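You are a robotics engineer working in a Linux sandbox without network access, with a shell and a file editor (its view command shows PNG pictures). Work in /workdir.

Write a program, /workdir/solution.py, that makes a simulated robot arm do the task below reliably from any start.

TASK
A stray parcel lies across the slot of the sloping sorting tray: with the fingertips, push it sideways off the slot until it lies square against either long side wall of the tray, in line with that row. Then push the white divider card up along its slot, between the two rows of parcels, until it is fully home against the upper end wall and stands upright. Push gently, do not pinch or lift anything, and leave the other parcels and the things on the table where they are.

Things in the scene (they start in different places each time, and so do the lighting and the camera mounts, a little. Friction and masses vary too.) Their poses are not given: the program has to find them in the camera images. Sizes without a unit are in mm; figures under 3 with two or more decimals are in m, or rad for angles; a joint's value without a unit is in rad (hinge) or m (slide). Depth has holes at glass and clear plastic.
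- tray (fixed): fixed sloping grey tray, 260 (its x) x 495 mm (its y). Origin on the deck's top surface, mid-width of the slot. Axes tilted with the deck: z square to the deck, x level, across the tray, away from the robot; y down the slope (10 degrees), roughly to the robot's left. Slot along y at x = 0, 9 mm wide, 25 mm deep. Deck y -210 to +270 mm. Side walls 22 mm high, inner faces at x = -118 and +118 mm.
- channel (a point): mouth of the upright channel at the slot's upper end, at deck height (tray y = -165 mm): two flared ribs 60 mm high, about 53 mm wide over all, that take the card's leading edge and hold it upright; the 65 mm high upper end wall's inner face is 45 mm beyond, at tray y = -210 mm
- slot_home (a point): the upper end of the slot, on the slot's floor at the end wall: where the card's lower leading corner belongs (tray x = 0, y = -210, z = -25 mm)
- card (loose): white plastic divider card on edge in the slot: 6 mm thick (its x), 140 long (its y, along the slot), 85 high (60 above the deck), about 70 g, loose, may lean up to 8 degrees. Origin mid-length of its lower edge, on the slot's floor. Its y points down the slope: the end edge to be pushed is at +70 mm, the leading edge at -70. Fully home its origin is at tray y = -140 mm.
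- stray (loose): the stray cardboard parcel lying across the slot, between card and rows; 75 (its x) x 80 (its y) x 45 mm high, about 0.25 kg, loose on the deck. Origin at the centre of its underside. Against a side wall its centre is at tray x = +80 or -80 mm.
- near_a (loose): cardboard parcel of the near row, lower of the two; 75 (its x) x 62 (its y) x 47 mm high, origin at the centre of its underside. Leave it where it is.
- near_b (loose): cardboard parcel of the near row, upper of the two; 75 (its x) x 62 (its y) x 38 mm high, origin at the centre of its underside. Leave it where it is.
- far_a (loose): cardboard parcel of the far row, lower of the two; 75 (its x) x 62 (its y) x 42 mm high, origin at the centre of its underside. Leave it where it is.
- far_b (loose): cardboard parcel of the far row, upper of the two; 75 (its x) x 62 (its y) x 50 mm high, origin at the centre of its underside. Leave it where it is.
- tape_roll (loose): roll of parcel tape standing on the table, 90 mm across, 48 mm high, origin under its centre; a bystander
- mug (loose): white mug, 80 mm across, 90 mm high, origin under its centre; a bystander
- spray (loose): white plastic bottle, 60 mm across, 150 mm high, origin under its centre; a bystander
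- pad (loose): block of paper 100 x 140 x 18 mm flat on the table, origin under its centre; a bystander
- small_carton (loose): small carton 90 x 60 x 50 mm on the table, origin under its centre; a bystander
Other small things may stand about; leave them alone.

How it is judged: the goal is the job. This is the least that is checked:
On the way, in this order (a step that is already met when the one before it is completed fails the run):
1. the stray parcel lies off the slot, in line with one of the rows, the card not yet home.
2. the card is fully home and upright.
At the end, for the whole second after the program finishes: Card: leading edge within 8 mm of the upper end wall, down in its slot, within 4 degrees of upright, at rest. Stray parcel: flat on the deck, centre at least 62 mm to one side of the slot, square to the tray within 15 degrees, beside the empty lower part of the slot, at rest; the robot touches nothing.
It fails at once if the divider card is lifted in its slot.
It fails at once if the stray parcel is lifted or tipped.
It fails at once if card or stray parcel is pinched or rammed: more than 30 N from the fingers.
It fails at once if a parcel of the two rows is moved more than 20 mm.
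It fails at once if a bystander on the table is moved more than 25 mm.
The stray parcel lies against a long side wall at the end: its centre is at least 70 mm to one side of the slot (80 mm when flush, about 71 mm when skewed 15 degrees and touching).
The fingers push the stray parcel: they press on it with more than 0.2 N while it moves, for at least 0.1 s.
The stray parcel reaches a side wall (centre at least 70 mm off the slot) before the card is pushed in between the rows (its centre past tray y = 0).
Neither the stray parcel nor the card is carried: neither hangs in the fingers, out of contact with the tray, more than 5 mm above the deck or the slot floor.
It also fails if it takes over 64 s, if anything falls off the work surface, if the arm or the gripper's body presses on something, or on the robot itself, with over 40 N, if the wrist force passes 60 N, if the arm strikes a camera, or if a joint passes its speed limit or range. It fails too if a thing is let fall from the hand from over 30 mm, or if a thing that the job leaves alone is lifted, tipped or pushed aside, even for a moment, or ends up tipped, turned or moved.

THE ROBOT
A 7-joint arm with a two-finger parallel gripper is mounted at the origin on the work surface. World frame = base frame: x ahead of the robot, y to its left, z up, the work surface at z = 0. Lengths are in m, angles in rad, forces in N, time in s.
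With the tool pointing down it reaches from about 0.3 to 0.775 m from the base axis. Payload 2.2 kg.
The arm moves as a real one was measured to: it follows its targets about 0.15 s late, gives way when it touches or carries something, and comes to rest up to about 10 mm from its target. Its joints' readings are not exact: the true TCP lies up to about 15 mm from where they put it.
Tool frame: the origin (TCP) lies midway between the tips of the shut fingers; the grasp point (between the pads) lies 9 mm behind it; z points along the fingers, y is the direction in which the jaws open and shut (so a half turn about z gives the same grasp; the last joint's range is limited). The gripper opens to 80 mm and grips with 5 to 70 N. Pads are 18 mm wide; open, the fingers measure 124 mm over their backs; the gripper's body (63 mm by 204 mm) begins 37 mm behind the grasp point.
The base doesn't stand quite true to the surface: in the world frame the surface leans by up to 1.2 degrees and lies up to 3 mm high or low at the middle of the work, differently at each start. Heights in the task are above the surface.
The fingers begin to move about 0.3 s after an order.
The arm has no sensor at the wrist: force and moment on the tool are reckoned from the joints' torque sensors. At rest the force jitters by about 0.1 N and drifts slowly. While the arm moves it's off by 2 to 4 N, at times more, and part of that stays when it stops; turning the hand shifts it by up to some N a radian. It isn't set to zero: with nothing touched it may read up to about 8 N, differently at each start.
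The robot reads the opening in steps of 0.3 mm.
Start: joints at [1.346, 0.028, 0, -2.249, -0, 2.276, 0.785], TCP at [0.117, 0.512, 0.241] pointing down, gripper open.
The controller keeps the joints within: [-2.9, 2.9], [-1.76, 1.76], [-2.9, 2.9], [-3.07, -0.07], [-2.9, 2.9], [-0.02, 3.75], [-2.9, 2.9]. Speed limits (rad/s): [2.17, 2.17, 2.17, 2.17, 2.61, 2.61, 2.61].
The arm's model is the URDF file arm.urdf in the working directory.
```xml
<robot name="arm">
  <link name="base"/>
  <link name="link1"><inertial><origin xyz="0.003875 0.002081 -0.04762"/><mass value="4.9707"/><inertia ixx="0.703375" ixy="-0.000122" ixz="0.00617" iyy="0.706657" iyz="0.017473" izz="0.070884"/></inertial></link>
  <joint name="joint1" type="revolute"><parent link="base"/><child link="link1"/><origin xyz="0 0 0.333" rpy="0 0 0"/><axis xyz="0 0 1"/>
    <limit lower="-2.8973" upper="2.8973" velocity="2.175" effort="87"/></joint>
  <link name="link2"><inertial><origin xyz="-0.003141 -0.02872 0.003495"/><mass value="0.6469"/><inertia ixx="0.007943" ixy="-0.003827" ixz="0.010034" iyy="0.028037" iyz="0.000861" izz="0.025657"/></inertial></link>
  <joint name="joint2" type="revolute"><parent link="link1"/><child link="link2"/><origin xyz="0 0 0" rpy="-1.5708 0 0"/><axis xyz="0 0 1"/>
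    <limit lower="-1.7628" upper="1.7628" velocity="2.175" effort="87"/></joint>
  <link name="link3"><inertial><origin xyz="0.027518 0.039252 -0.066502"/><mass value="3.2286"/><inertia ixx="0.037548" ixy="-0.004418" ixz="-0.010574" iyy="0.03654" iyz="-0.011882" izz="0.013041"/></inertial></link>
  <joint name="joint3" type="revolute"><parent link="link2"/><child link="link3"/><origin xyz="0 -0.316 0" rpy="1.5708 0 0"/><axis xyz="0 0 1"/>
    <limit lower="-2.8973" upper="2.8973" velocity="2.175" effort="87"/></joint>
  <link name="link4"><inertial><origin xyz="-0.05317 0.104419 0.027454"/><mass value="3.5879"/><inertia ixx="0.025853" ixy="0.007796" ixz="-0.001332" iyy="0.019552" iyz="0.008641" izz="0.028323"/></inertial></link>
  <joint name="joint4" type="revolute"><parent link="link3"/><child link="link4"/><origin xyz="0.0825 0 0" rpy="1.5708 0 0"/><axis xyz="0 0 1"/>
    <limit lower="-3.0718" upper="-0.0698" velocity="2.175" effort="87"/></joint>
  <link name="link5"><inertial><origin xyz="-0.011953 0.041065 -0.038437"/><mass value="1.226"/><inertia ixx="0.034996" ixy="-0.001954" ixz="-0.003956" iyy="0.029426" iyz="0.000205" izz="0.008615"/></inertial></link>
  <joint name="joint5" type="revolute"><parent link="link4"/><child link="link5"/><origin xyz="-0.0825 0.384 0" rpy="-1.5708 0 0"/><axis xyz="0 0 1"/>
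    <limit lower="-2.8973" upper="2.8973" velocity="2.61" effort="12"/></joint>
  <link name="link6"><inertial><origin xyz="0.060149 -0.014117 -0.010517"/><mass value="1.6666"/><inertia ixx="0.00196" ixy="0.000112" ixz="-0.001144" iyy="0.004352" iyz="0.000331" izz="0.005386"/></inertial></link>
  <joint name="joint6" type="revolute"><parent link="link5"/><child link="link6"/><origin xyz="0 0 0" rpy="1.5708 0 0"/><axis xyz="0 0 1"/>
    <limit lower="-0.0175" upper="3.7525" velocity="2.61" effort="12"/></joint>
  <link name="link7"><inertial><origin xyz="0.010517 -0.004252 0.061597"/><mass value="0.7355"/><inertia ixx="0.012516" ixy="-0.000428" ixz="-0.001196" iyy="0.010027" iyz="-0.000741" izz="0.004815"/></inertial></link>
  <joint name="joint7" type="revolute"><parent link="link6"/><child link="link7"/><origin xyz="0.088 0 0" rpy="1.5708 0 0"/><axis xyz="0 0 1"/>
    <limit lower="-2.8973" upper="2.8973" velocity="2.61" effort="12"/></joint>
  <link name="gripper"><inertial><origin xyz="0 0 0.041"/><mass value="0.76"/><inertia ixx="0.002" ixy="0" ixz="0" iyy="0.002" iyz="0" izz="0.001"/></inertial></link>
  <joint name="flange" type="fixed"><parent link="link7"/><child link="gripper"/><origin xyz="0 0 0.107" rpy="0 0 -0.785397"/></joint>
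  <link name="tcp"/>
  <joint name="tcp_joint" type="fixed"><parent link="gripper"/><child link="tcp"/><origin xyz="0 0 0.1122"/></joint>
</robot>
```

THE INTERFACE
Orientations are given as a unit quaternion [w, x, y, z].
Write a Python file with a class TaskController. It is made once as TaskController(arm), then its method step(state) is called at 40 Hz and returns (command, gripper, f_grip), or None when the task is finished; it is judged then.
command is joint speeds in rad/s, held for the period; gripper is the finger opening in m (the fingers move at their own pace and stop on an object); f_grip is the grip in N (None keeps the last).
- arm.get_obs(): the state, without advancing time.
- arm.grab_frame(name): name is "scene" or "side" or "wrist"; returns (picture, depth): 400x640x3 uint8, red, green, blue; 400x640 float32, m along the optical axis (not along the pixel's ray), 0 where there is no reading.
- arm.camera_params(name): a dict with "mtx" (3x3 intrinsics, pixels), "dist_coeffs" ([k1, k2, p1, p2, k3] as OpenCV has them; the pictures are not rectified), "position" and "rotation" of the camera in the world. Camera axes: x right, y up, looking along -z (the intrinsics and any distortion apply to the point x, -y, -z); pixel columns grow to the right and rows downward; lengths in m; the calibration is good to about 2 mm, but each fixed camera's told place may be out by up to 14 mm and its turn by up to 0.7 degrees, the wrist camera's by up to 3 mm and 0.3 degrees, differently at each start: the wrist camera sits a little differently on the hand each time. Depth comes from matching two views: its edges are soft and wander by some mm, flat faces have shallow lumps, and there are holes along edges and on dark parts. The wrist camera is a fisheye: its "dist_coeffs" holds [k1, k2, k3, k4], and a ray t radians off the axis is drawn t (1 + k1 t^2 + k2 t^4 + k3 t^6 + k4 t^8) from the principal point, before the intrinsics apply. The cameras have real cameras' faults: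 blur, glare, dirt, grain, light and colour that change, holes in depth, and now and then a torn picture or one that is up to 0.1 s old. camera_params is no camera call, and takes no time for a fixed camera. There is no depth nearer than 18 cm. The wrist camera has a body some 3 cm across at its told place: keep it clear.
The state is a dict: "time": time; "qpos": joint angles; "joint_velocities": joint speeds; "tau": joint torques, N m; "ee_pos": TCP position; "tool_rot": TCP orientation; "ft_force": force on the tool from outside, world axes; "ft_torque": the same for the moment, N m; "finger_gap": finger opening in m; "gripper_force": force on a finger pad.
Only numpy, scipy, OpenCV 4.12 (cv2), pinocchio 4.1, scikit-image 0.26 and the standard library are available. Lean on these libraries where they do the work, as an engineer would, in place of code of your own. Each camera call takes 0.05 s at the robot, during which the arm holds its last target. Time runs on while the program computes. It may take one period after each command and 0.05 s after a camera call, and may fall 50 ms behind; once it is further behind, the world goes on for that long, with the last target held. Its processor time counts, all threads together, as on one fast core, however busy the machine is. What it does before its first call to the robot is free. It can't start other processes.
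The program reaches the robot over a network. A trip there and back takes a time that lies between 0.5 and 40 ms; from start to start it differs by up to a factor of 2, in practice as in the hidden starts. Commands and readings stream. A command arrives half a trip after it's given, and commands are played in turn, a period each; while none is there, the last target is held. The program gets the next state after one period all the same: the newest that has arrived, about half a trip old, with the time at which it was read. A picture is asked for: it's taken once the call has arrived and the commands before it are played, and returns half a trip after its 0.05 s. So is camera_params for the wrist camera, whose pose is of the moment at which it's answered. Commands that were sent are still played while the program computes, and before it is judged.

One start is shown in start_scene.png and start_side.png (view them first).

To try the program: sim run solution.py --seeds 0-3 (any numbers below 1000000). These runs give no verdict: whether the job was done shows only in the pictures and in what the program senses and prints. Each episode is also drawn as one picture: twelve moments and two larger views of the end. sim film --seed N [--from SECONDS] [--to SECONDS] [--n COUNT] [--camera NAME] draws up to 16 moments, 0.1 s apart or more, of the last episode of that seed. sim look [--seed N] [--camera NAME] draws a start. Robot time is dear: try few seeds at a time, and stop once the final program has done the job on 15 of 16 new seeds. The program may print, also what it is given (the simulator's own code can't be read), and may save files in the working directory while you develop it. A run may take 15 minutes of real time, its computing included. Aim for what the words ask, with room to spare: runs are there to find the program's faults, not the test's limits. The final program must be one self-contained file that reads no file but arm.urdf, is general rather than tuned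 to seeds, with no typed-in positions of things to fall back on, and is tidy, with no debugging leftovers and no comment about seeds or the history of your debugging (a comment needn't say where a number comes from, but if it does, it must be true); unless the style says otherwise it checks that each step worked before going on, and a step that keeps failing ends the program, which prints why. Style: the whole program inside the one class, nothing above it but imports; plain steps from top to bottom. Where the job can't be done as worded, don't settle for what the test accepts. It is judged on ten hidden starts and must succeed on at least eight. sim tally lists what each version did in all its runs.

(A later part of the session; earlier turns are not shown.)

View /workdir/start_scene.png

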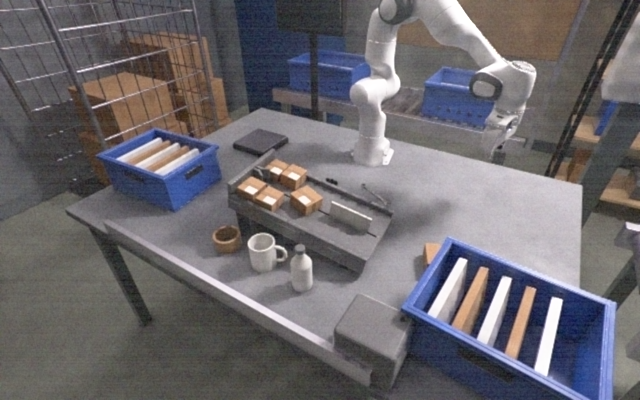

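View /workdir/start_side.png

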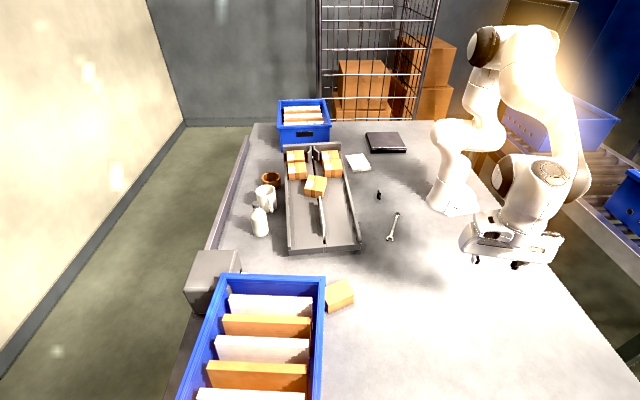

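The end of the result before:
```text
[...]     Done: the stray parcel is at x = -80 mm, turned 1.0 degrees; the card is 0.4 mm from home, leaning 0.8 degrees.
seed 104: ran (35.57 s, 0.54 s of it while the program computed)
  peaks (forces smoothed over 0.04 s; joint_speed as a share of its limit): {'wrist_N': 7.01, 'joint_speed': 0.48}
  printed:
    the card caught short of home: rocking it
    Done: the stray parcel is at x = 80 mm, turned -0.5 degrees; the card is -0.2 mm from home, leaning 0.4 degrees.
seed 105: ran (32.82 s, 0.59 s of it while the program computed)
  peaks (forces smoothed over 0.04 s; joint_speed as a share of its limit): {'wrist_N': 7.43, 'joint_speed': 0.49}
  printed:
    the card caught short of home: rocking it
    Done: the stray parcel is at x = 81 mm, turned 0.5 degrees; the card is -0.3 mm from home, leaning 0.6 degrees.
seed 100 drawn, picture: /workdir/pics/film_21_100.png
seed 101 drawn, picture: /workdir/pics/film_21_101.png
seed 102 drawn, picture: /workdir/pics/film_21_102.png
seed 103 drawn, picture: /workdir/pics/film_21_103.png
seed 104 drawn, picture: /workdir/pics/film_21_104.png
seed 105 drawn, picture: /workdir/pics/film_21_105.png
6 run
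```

```bash
cd /workdir; python3 -c "
import cv2,numpy as np
a=[cv2.imread(f'pics/film_21_{i}.png')[675:,:600] for i in range(100,106)]
cv2.imwrite('m.png',np.vstack([np.hstack(a[:3]),np.hstack(a[3:])]))"; sim film --seed 103 --from 4 --to 13 --n 12 --camera side; sim film --seed 101 --from 4 --to 11 --n 12 --camera wrist
```

View /workdir/m.png

```text
picture: /workdir/pics/part_3_103.png
picture: /workdir/pics/part_4_101.png
```

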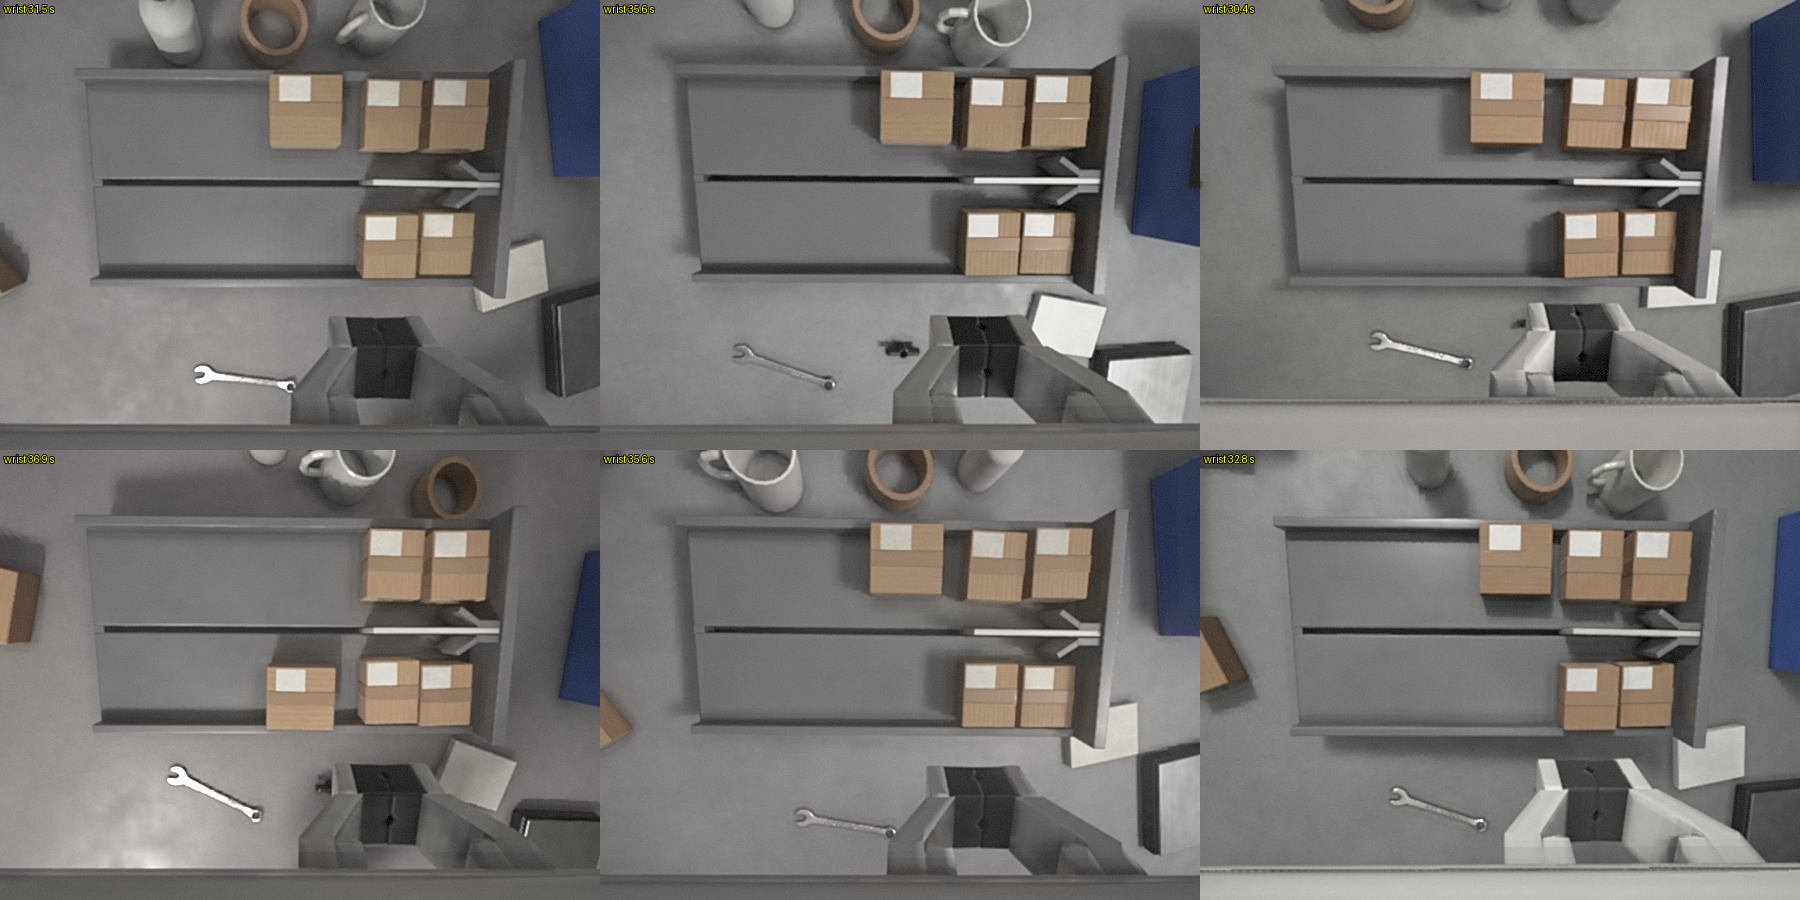

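View /workdir/pics/part_4_101.png

View /workdir/pics/part_3_103.png

```bash
cd /workdir; cat solution.py | sed -n 1,270p
```

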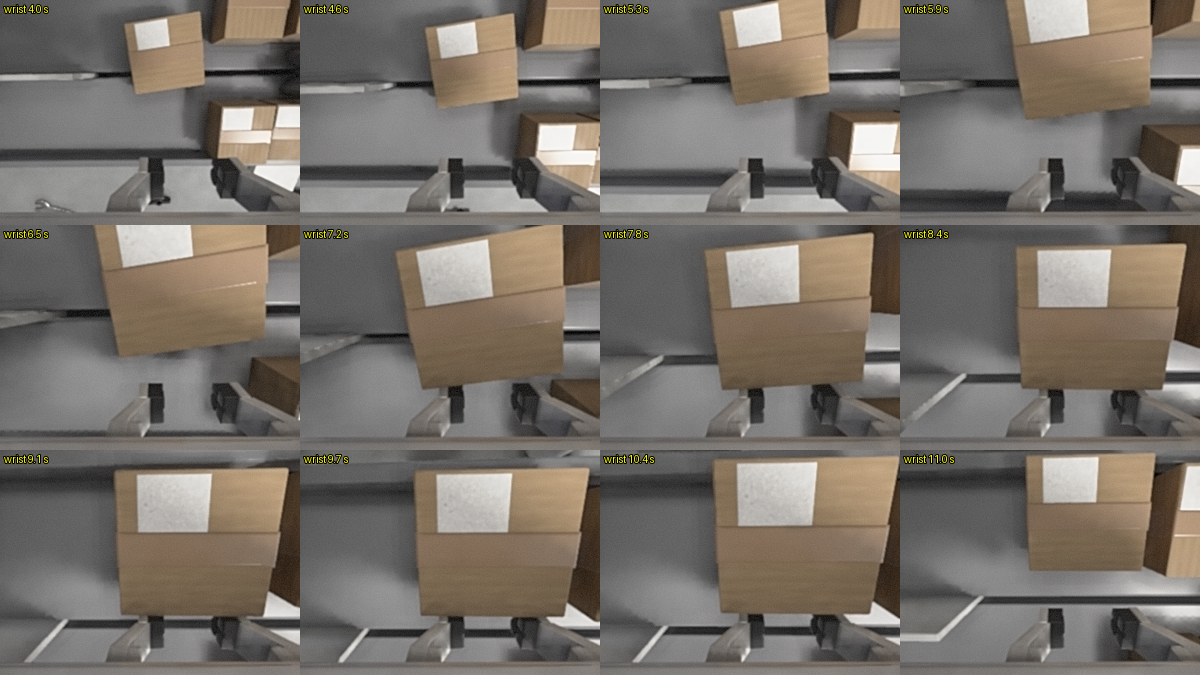

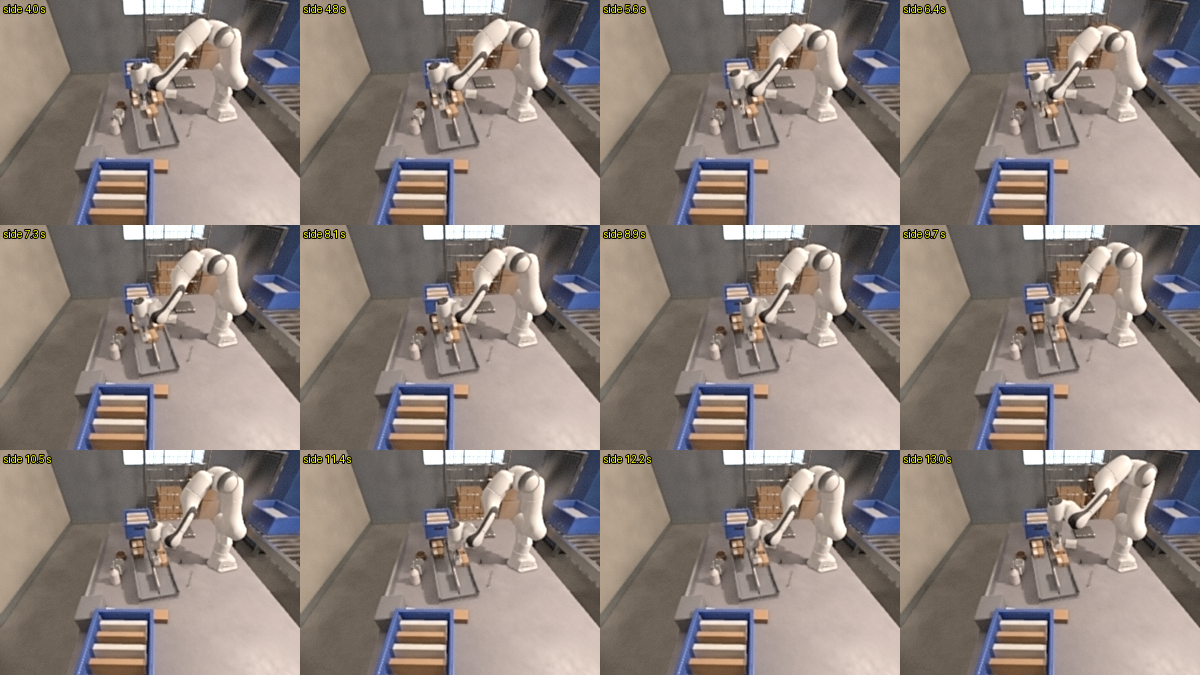

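```text
from collections import deque

import cv2
import numpy as np
import pinocchio as pin
from scipy.spatial.transform import Rotation


class TaskController:
    """Pushes the stray parcel against a side wall, then the divider card home.

    Everything is measured in depth pictures and planned in the tray's frame. The steps are
    generators that yield one command a period; a RuntimeError ends the program with its reason.
    """

    # The things (m, rad)
    SLOPE = np.radians(10)
    TRAY_SIZE = (0.260, 0.495)
    TRAY_MIDDLE_Y = 0.0225
    DECK_END_Y = 0.270
    WALL_X, WALL_MIDDLE_X, WALL_HEIGHT = 0.118, 0.124, 0.022
    END_WALL_Y = -0.210
    STRAY_SIZE, STRAY_HEIGHT = (0.075, 0.080), 0.045
    STRAY_FLUSH_X = 0.0805
    CARD_LENGTH, CARD_TOP, CARD_HEIGHT = 0.140, 0.060, 0.085
    CARD_HOME_END_Y = END_WALL_Y + CARD_LENGTH

    # The robot and its use (m, rad, s, N)
    DT = 0.025
    LAG_PERIODS = 7
    MAX_JOINT_SPEED = 1.6
    TRIM_GAIN = 3.0
    TRIM_LIMIT = np.array([0.025] * 3 + [0.08] * 3)
    TIP_REACH = 0.011
    STRAY_OPENING = 0.032
    OVERREACH = 0.030
    CREEP = 0.015
    CLEAR_HEIGHT = 0.105
    SEAT_FORCE = 4.5
    MAX_FORCE = 10.0
    TRIES = 3
    LAST_START_TIME = 44.0

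    def __init__(self, arm):
        self.arm = arm
        self.model = pin.buildModelFromUrdf("arm.urdf")
        self.data = self.model.createData()
        self.tcp = self.model.getFrameId("tcp")
        self.rng = np.random.default_rng(0)
        self.rays = {}
        self.opening = self.STRAY_OPENING
        self.trim = np.zeros(6)
        self.forces = deque(maxlen=6)
        self.script = self.run()

    def step(self, state):
        self.state = state
        self.forces.append(state["ft_force"])
        try:
            return next(self.script, None)
        except RuntimeError as reason:
            print(f"Stopped: {reason}")
            return None

    # ------------------------------------------------------------------ the job

    def run(self):
        self.q = np.array(self.state["qpos"])
        self.goal = self.hand_pose()
        self.past_goals = deque([self.goal], maxlen=self.LAG_PERIODS)

        # 1. Find the tray with the fixed cameras, then look at it closely from above.
        self.tray = yield from self.measure(self.find_tray)
        scene = yield from self.survey()

        # 2. Push the stray parcel against a side wall.
        side = self.choose_side(scene)
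        for _ in range(self.TRIES):
            self.check_time()
            yield from self.push_stray(scene, side)
            scene = yield from self.survey()
            fault = self.stray_fault(scene)
            if not fault:
                break
            print(fault)
        else:
            raise RuntimeError(fault)

        # 3. Push the card home.
        for _ in range(self.TRIES):
            self.check_time()
            yield from self.push_card(scene)
            scene = yield from self.survey()
            fault = self.card_fault(scene)
            if not fault:
                break
            print(fault)
        else:
            raise RuntimeError(fault)

        # 4. The parcel must still lie where it was put.
        if fault := self.stray_fault(scene):
            raise RuntimeError(fault)
        print(f"Done: the stray parcel is {self.describe_stray(scene)}; "
              f"the card is {self.describe_card(scene)}.")

    def check_time(self):
        if self.state["time"] > self.LAST_START_TIME:
            raise RuntimeError("no time is left for another push")

    def survey(self):
        """Holds the wrist camera square above the slot and measures the tray and what is in it."""
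        view = self.in_tray([-0.045, -0.010, 0.320], self.tool_turn(about_y=-11))
        yield from self.move(view, speed=0.30)
        yield from self.rest(0.4)
        return (yield from self.measure(self.read_scene))

    def choose_side(self, scene):
        """The nearer wall, unless the row on that side leaves the parcel little room to pass."""
        x = scene["stray"][0]
        return min((-1, 1), key=lambda side:
                   -side * x + 3 * max(0.0, 0.020 - self.room_below_row(scene, side)))

    def room_below_row(self, scene, side):
        """The gap between a row and the parcel once it has swung square about the pushed face."""
        _, y, yaw = scene["stray"]
        half_x, half_y = np.array(self.STRAY_SIZE) / 2
        return y - side * half_x * np.sin(yaw) - half_y - scene["row_end"][side]

    def push_stray(self, scene, side):
        """Two parted fingertips square the parcel as they push it; the wall ends the push."""
        x, y, yaw = scene["stray"]
        self.opening = self.STRAY_OPENING
        # The tips lead, so that they touch low down; the hand's body is tipped clear of the card.
        turn = self.tool_turn(about_x=2, about_y=-5 * side)
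        heading = np.array([side, 0.0, 0.0])
        # The slope pulls the parcel downhill, so the fingers bear a little below its middle.
        below = 0.005
        veer = np.clip(0.015 - self.room_below_row(scene, side), 0.0, 0.010)
        reach = np.abs(self.turn2d(yaw)[0]) @ self.STRAY_SIZE / 2
        start = [x - side * (reach + self.TIP_REACH + 0.018), y + below, 0.031]
        end = np.array([side * (self.WALL_X - self.STRAY_SIZE[0] - self.TIP_REACH),
                        y + below + veer, 0.028])

        if (yield from self.come_down(start, turn)):
            if not (yield from self.feel_along(end - 0.010 * heading, 0.030, heading)):
                yield from self.feel_along(end + self.OVERREACH * heading, self.CREEP, heading)
            yield from self.back_off(heading)
        yield from self.rise()

    def push_card(self, scene):
        """The shut fingertips, broadside on, push the card's end edge; the end wall ends the push."""
        end_y, top_x = scene["card"]
        self.opening = 0.0
        turn = self.tool_turn(about_x=-14, about_z=90)
        heading = np.array([0.0, -1.0, 0.0])
        # The tips meet the edge where it leans, then come over the slot to help the card upright.
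        # They sink on the way, so that their friction holds the card down.
        high, low = 0.036, 0.031
        edge_x = top_x * (1 - (self.CARD_TOP - high) / self.CARD_HEIGHT)
        start = [edge_x, end_y + self.TIP_REACH + 0.042, high]
        home_y = self.CARD_HOME_END_Y + self.TIP_REACH
        at_channel = [0.0, home_y + 0.040, low]
        beyond = [0.0, home_y - self.OVERREACH, low - 0.003]

        if (yield from self.come_down(start, turn)):
            if not (yield from self.feel_along(at_channel, 0.050, heading)):
                yield from self.feel_along(beyond, self.CREEP, heading)
            # The leading edge can catch on the lips of the channel's throat; rocking frees it.
            if self.tip()[1] > home_y + 0.016:
                print("the card caught short of home: rocking it")
                if (yield from self.rock(heading)):
                    yield from self.follow_channel(beyond[1], heading)
            yield from self.back_off(heading)
        yield from self.rise()

    def stray_fault(self, scene):
        x, _, yaw = scene["stray"]
        if abs(x) < self.STRAY_FLUSH_X - 0.004 or abs(yaw) > np.radians(7):
            return f"the stray parcel is not square against a wall: {self.describe_stray(scene)}"
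        return None

    def card_fault(self, scene):
        end_y, top_x = scene["card"]
        if end_y > self.CARD_HOME_END_Y + 0.005 or abs(top_x) / self.CARD_HEIGHT > np.radians(3.5):
            return f"the card is not home and upright: {self.describe_card(scene)}"
        return None

    def describe_stray(self, scene):
        x, _, yaw = scene["stray"]
        return f"at x = {1000 * x:.0f} mm, turned {np.degrees(yaw):.1f} degrees"

    def describe_card(self, scene):
        end_y, top_x = scene["card"]
        return (f"{1000 * (end_y - self.CARD_HOME_END_Y):.1f} mm from home, "
                f"leaning {np.degrees(top_x / self.CARD_HEIGHT):.1f} degrees")

    # ------------------------------------------------------------------ moving

    def come_down(self, point, turn):
        """Lowers the fingertips to a point of the tray; returns False if something is in the way."""
        yield from self.move(self.in_tray([*point[:2], self.CLEAR_HEIGHT], turn), speed=0.25)
        yield from self.rest(0.6, trim=True)
        self.free_force = np.mean(self.forces, axis=0)
        if (yield from self.feel_along(point, 0.060, np.array([0.0, 0.0, -1.0]))):
            print("the fingers met something on the way down")
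            return False
        yield from self.rest(0.5, trim=True)
        self.free_force = np.mean(self.forces, axis=0)
        return True

    def feel_along(self, point, speed, heading, trim=True):
        """Moves to a point of the tray; stops and returns True if something holds the hand up."""
        ahead = self.tray.rotation @ heading
        progress = deque(maxlen=6)
        for goal in self.line_to(point, speed):
            progress.append(self.tip() @ heading)
            stalled = len(progress) == 6 and np.ptp(progress) < 0.4 * speed * 5 * self.DT
            resistance = (self.free_force - np.mean(self.forces, axis=0)) @ ahead
            if resistance > (self.SEAT_FORCE if stalled else self.MAX_FORCE):
                return True
            yield self.command(goal, trim, ahead)
        return False

    def rock(self, heading):
        """Sways across the slot while pressing lightly; returns True once the hand gets on.

        The fingertips sink as they sway, so that they do not rub the card upwards.
        """
        yield from self.ease_to(heading, lead=0.007)
        caught_at, force_before = self.tip(), np.mean(self.forces, axis=0)
        for sway, sink, force_limit in ((0.005, 0.40, 3.5), (-0.006, 0.05, 4.5), (0.008, 0.25, 5.5)):
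            side = np.sign(sway)
            far = self.tray.actInv(self.goal.translation) + 0.030 * np.array([side, 0.0, -sink])
            for goal in self.line_to(far, speed=0.012):
                moved = self.tip() - caught_at
                if moved @ heading > 0.002:
                    return True
                load = side * (force_before - np.mean(self.forces, axis=0)) @ self.tray.rotation[:, 0]
                if moved[0] / sway > 1 or load > force_limit:
                    break
                yield self.command(goal, trim=False)
        return False

    def follow_channel(self, to_y, heading):
        """Pushes on with the arm slack sideways, as a side load would bind the card in the channel."""
        slack_x, _, slack_z = self.tip() - self.tray.rotation.T @ self.trim[:3]
        _, y, z = self.tray.actInv(self.goal.translation)
        z = min(z, slack_z)
        yield from self.feel_along([slack_x, y, z], 0.040, heading, trim=False)
        yield from self.feel_along([slack_x, to_y, z - 0.002], self.CREEP, heading, trim=False)

    def line_to(self, point, speed):
        """The goals, one a period, on the straight way to a point of the tray."""
        start, end = self.goal, self.tray.act(np.array(point))
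        periods = int(np.linalg.norm(end - start.translation) / speed / self.DT) + 1
        for position in np.linspace(start.translation, end, periods + 1)[1:]:
            yield pin.SE3(start.rotation, position)

    def ease_to(self, heading, lead):
        """Draws the arm's target back until it leads the hand by so much."""
        ahead = self.tray.rotation @ heading
        excess = (self.goal.translation + self.trim[:3] - self.state["ee_pos"]) @ ahead - lead
        eased = self.goal.translation - max(excess, 0.0) * ahead
        yield from self.move(pin.SE3(self.goal.rotation, eased), speed=0.05)

    def back_off(self, heading):
        """Takes the load off before drawing back and up, so that the fingers drag nothing with them."""
        yield from self.ease_to(heading, lead=-0.002)
        away = self.tray.rotation @ ([0, 0, 0.010] - 0.016 * heading)
```

```bash
cd /workdir; sim run solution.py --seeds 106-115 | grep -v drawn; python3 -c "
import cv2,numpy as np,glob
a=[cv2.resize(cv2.imread(glob.glob(f'pics/film_*_{i}.png')[0])[675:,:600],(480,360)) for i in range(106,116)];a+=[a[0]*0]*2
cv2.imwrite('m.png',np.vstack([np.hstack(a[i:i+4]) for i in (0,4,8)]))"
```

View /workdir/m.png

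```text
seed 106: ran (36.13 s, 0.61 s of it while the program computed)
  peaks (forces smoothed over 0.04 s; joint_speed as a share of its limit): {'wrist_N': 8.27, 'joint_speed': 0.54}
  printed:
    the card caught short of home: rocking it
    Done: the stray parcel is at x = 81 mm, turned 0.0 degrees; the card is -0.7 mm from home, leaning 0.4 degrees.
seed 107: ran (33.67 s, 0.62 s of it while the program computed)
  peaks (forces smoothed over 0.04 s; joint_speed as a share of its limit): {'wrist_N': 6.1, 'joint_speed': 0.56}
  printed:
    the card caught short of home: rocking it
    Done: the stray parcel is at x = -80 mm, turned 0.0 degrees; the card is -1.3 mm from home, leaning 1.0 degrees.
seed 108: ran (34.18 s, 0.58 s of it while the program computed)
  peaks (forces smoothed over 0.04 s; joint_speed as a share of its limit): {'wrist_N': 7.36, 'joint_speed': 0.55}
  printed:
    the card caught short of home: rocking it
    Done: the stray parcel is at x = -81 mm, turned -2.0 degrees; the card is -2.1 mm from home, leaning 1.1 degrees.
seed 109: ran (35.33 s, 0.74 s of it while the program computed)
  peaks (forces smoothed over 0.04 s; joint_speed as a share of its limit): {'wrist_N': 7.57, 'joint_speed': 0.49}
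  printed:
    the card caught short of home: rocking it
    Done: the stray parcel is at x = 80 mm, turned -0.5 degrees; the card is -0.5 mm from home, leaning -1.6 degrees.
seed 110: ran (34.83 s, 0.5 s of it while the program computed)
  peaks (forces smoothed over 0.04 s; joint_speed as a share of its limit): {'wrist_N': 6.49, 'joint_speed': 0.54}
  printed:
    the card caught short of home: rocking it
    Done: the stray parcel is at x = 81 mm, turned 1.0 degrees; the card is -1.7 mm from home, leaning 0.3 degrees.
seed 111: ran (36.08 s, 0.64 s of it while the program computed)
  peaks (forces smoothed over 0.04 s; joint_speed as a share of its limit): {'wrist_N': 7.73, 'joint_speed': 0.56}
  printed:
    the card caught short of home: rocking it
    Done: the stray parcel is at x = -80 mm, turned 0.0 degrees; the card is -0.6 mm from home, leaning 0.9 degrees.
seed 112: ran (34.08 s, 0.61 s of it while the program computed)
  peaks (forces smoothed over 0.04 s; joint_speed as a share of its limit): {'wrist_N': 5.08, 'joint_speed': 0.49}
  printed:
    the card caught short of home: rocking it
    Done: the stray parcel is at x = -80 mm, turned -1.0 degrees; the card is -1.4 mm from home, leaning 1.1 degrees.
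seed 113: ran (33.87 s, 0.59 s of it while the program computed)
  peaks (forces smoothed over 0.04 s; joint_speed as a share of its limit): {'wrist_N': 6.15, 'joint_speed': 0.54}
  printed:
    the card caught short of home: rocking it
    Done: the stray parcel is at x = -80 mm, turned 1.5 degrees; the card is -0.1 mm from home, leaning 0.4 degrees.
seed 114: ran (35.36 s, 0.52 s of it while the program computed)
  peaks (forces smoothed over 0.04 s; joint_speed as a share of its limit): {'wrist_N': 7.87, 'joint_speed': 0.56}
  printed:
    the card caught short of home: rocking it
    Done: the stray parcel is at x = 81 mm, turned 0.0 degrees; the card is -1.9 mm from home, leaning 0.2 degrees.
seed 115: ran (34.11 s, 0.56 s of it while the program computed)
  peaks (forces smoothed over 0.04 s; joint_speed as a share of its limit): {'wrist_N': 6.54, 'joint_speed': 0.55}
  printed:
    the card caught short of home: rocking it
    Done: the stray parcel is at x = -80 mm, turned -1.0 degrees; the card is -0.7 mm from home, leaning 0.3 degrees.
10 run
```

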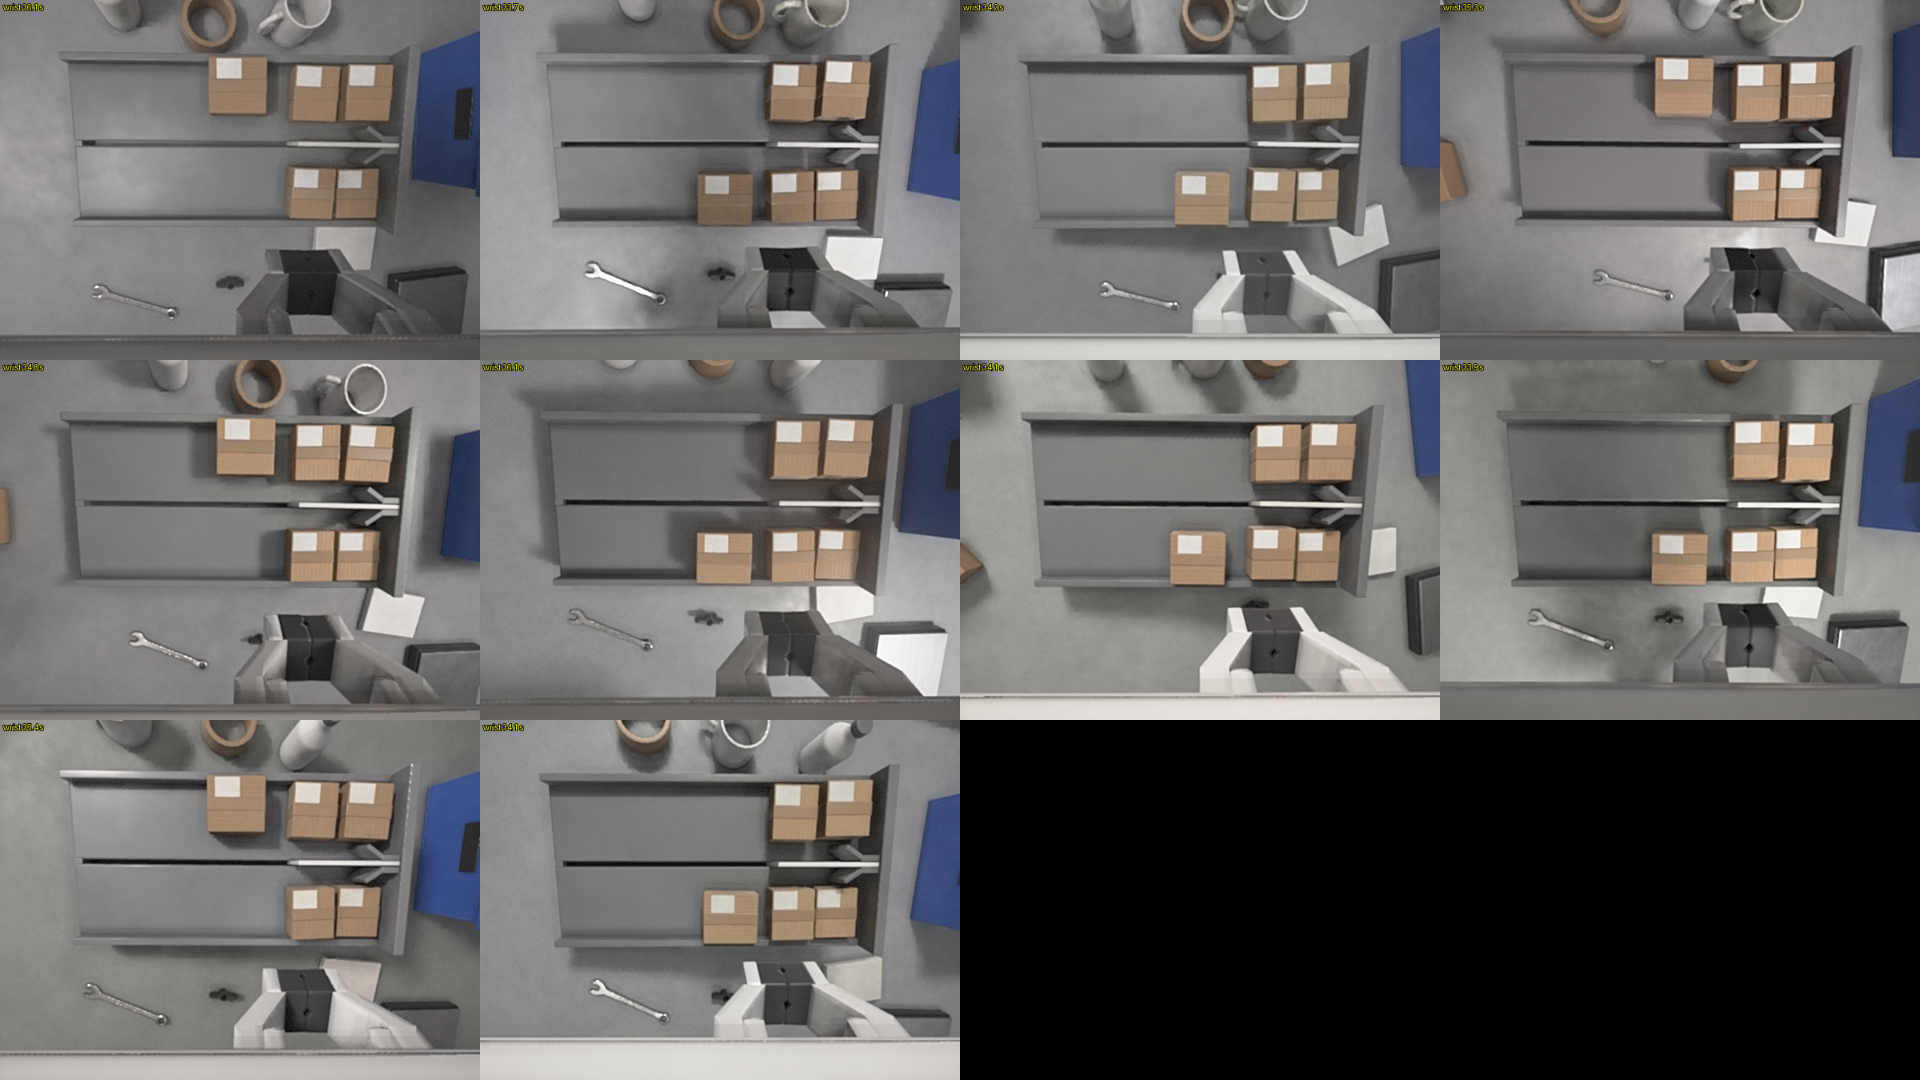

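```bash
cd /workdir; sim film --seed 106 --from 23.5 --to 32.5 --n 16 --camera wrist; cp $(ls -t pics/part_* | head -1) /tmp/last.png; mkdir -p /tmp/dev && mv a.py v.py l.py s.py off.py off2.py hook.py dev.py probe*.py m.png m2.png data /tmp/dev/; rm -rf __pycache__; ls; sim tally
```

View /tmp/last.png

```text
picture: /workdir/pics/part_5_106.png
arm.urdf
pics
solution.py
start_scene.png
start_side.png
version 1, probe.py: 2 runs, on seeds 3-4; peak wrist force 1 N, highest fall 0 mm, largest shift of a thing to be left alone 0 mm
version 2, dev.py: 1 runs, on seeds 3; peak wrist force 17 N, highest fall 0 mm, largest shift of a thing to be left alone 0 mm
version 3, dev.py: 4 runs, on seeds 3-6; peak wrist force 7 N, highest fall 0 mm, largest shift of a thing to be left alone 0 mm
version 4, probe2.py: 1 runs, on seeds 6; peak wrist force 6 N, highest fall 0 mm, largest shift of a thing to be left alone 0 mm
version 5, probe3.py: 3 runs, on seeds 6-8; peak wrist force 10 N, highest fall 0 mm, largest shift of a thing to be left alone 0 mm
version 6, dev.py: 4 runs, on seeds 6-9; peak wrist force 7 N, highest fall 0 mm, largest shift of a thing to be left alone 0 mm
version 7, solution.py as it stands: 16 runs, on seeds 100-115; peak wrist force 8 N, highest fall 0 mm, largest shift of a thing to be left alone 0 mm
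```

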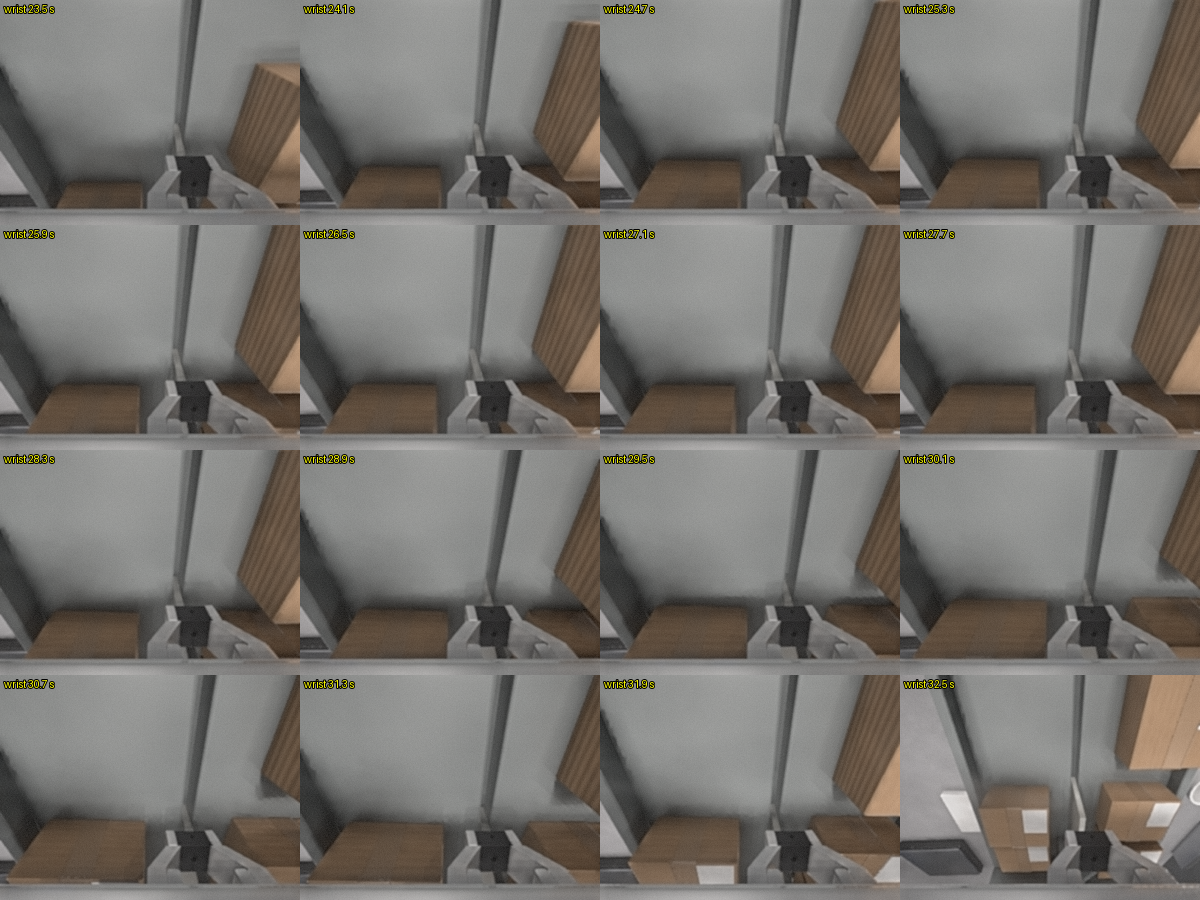

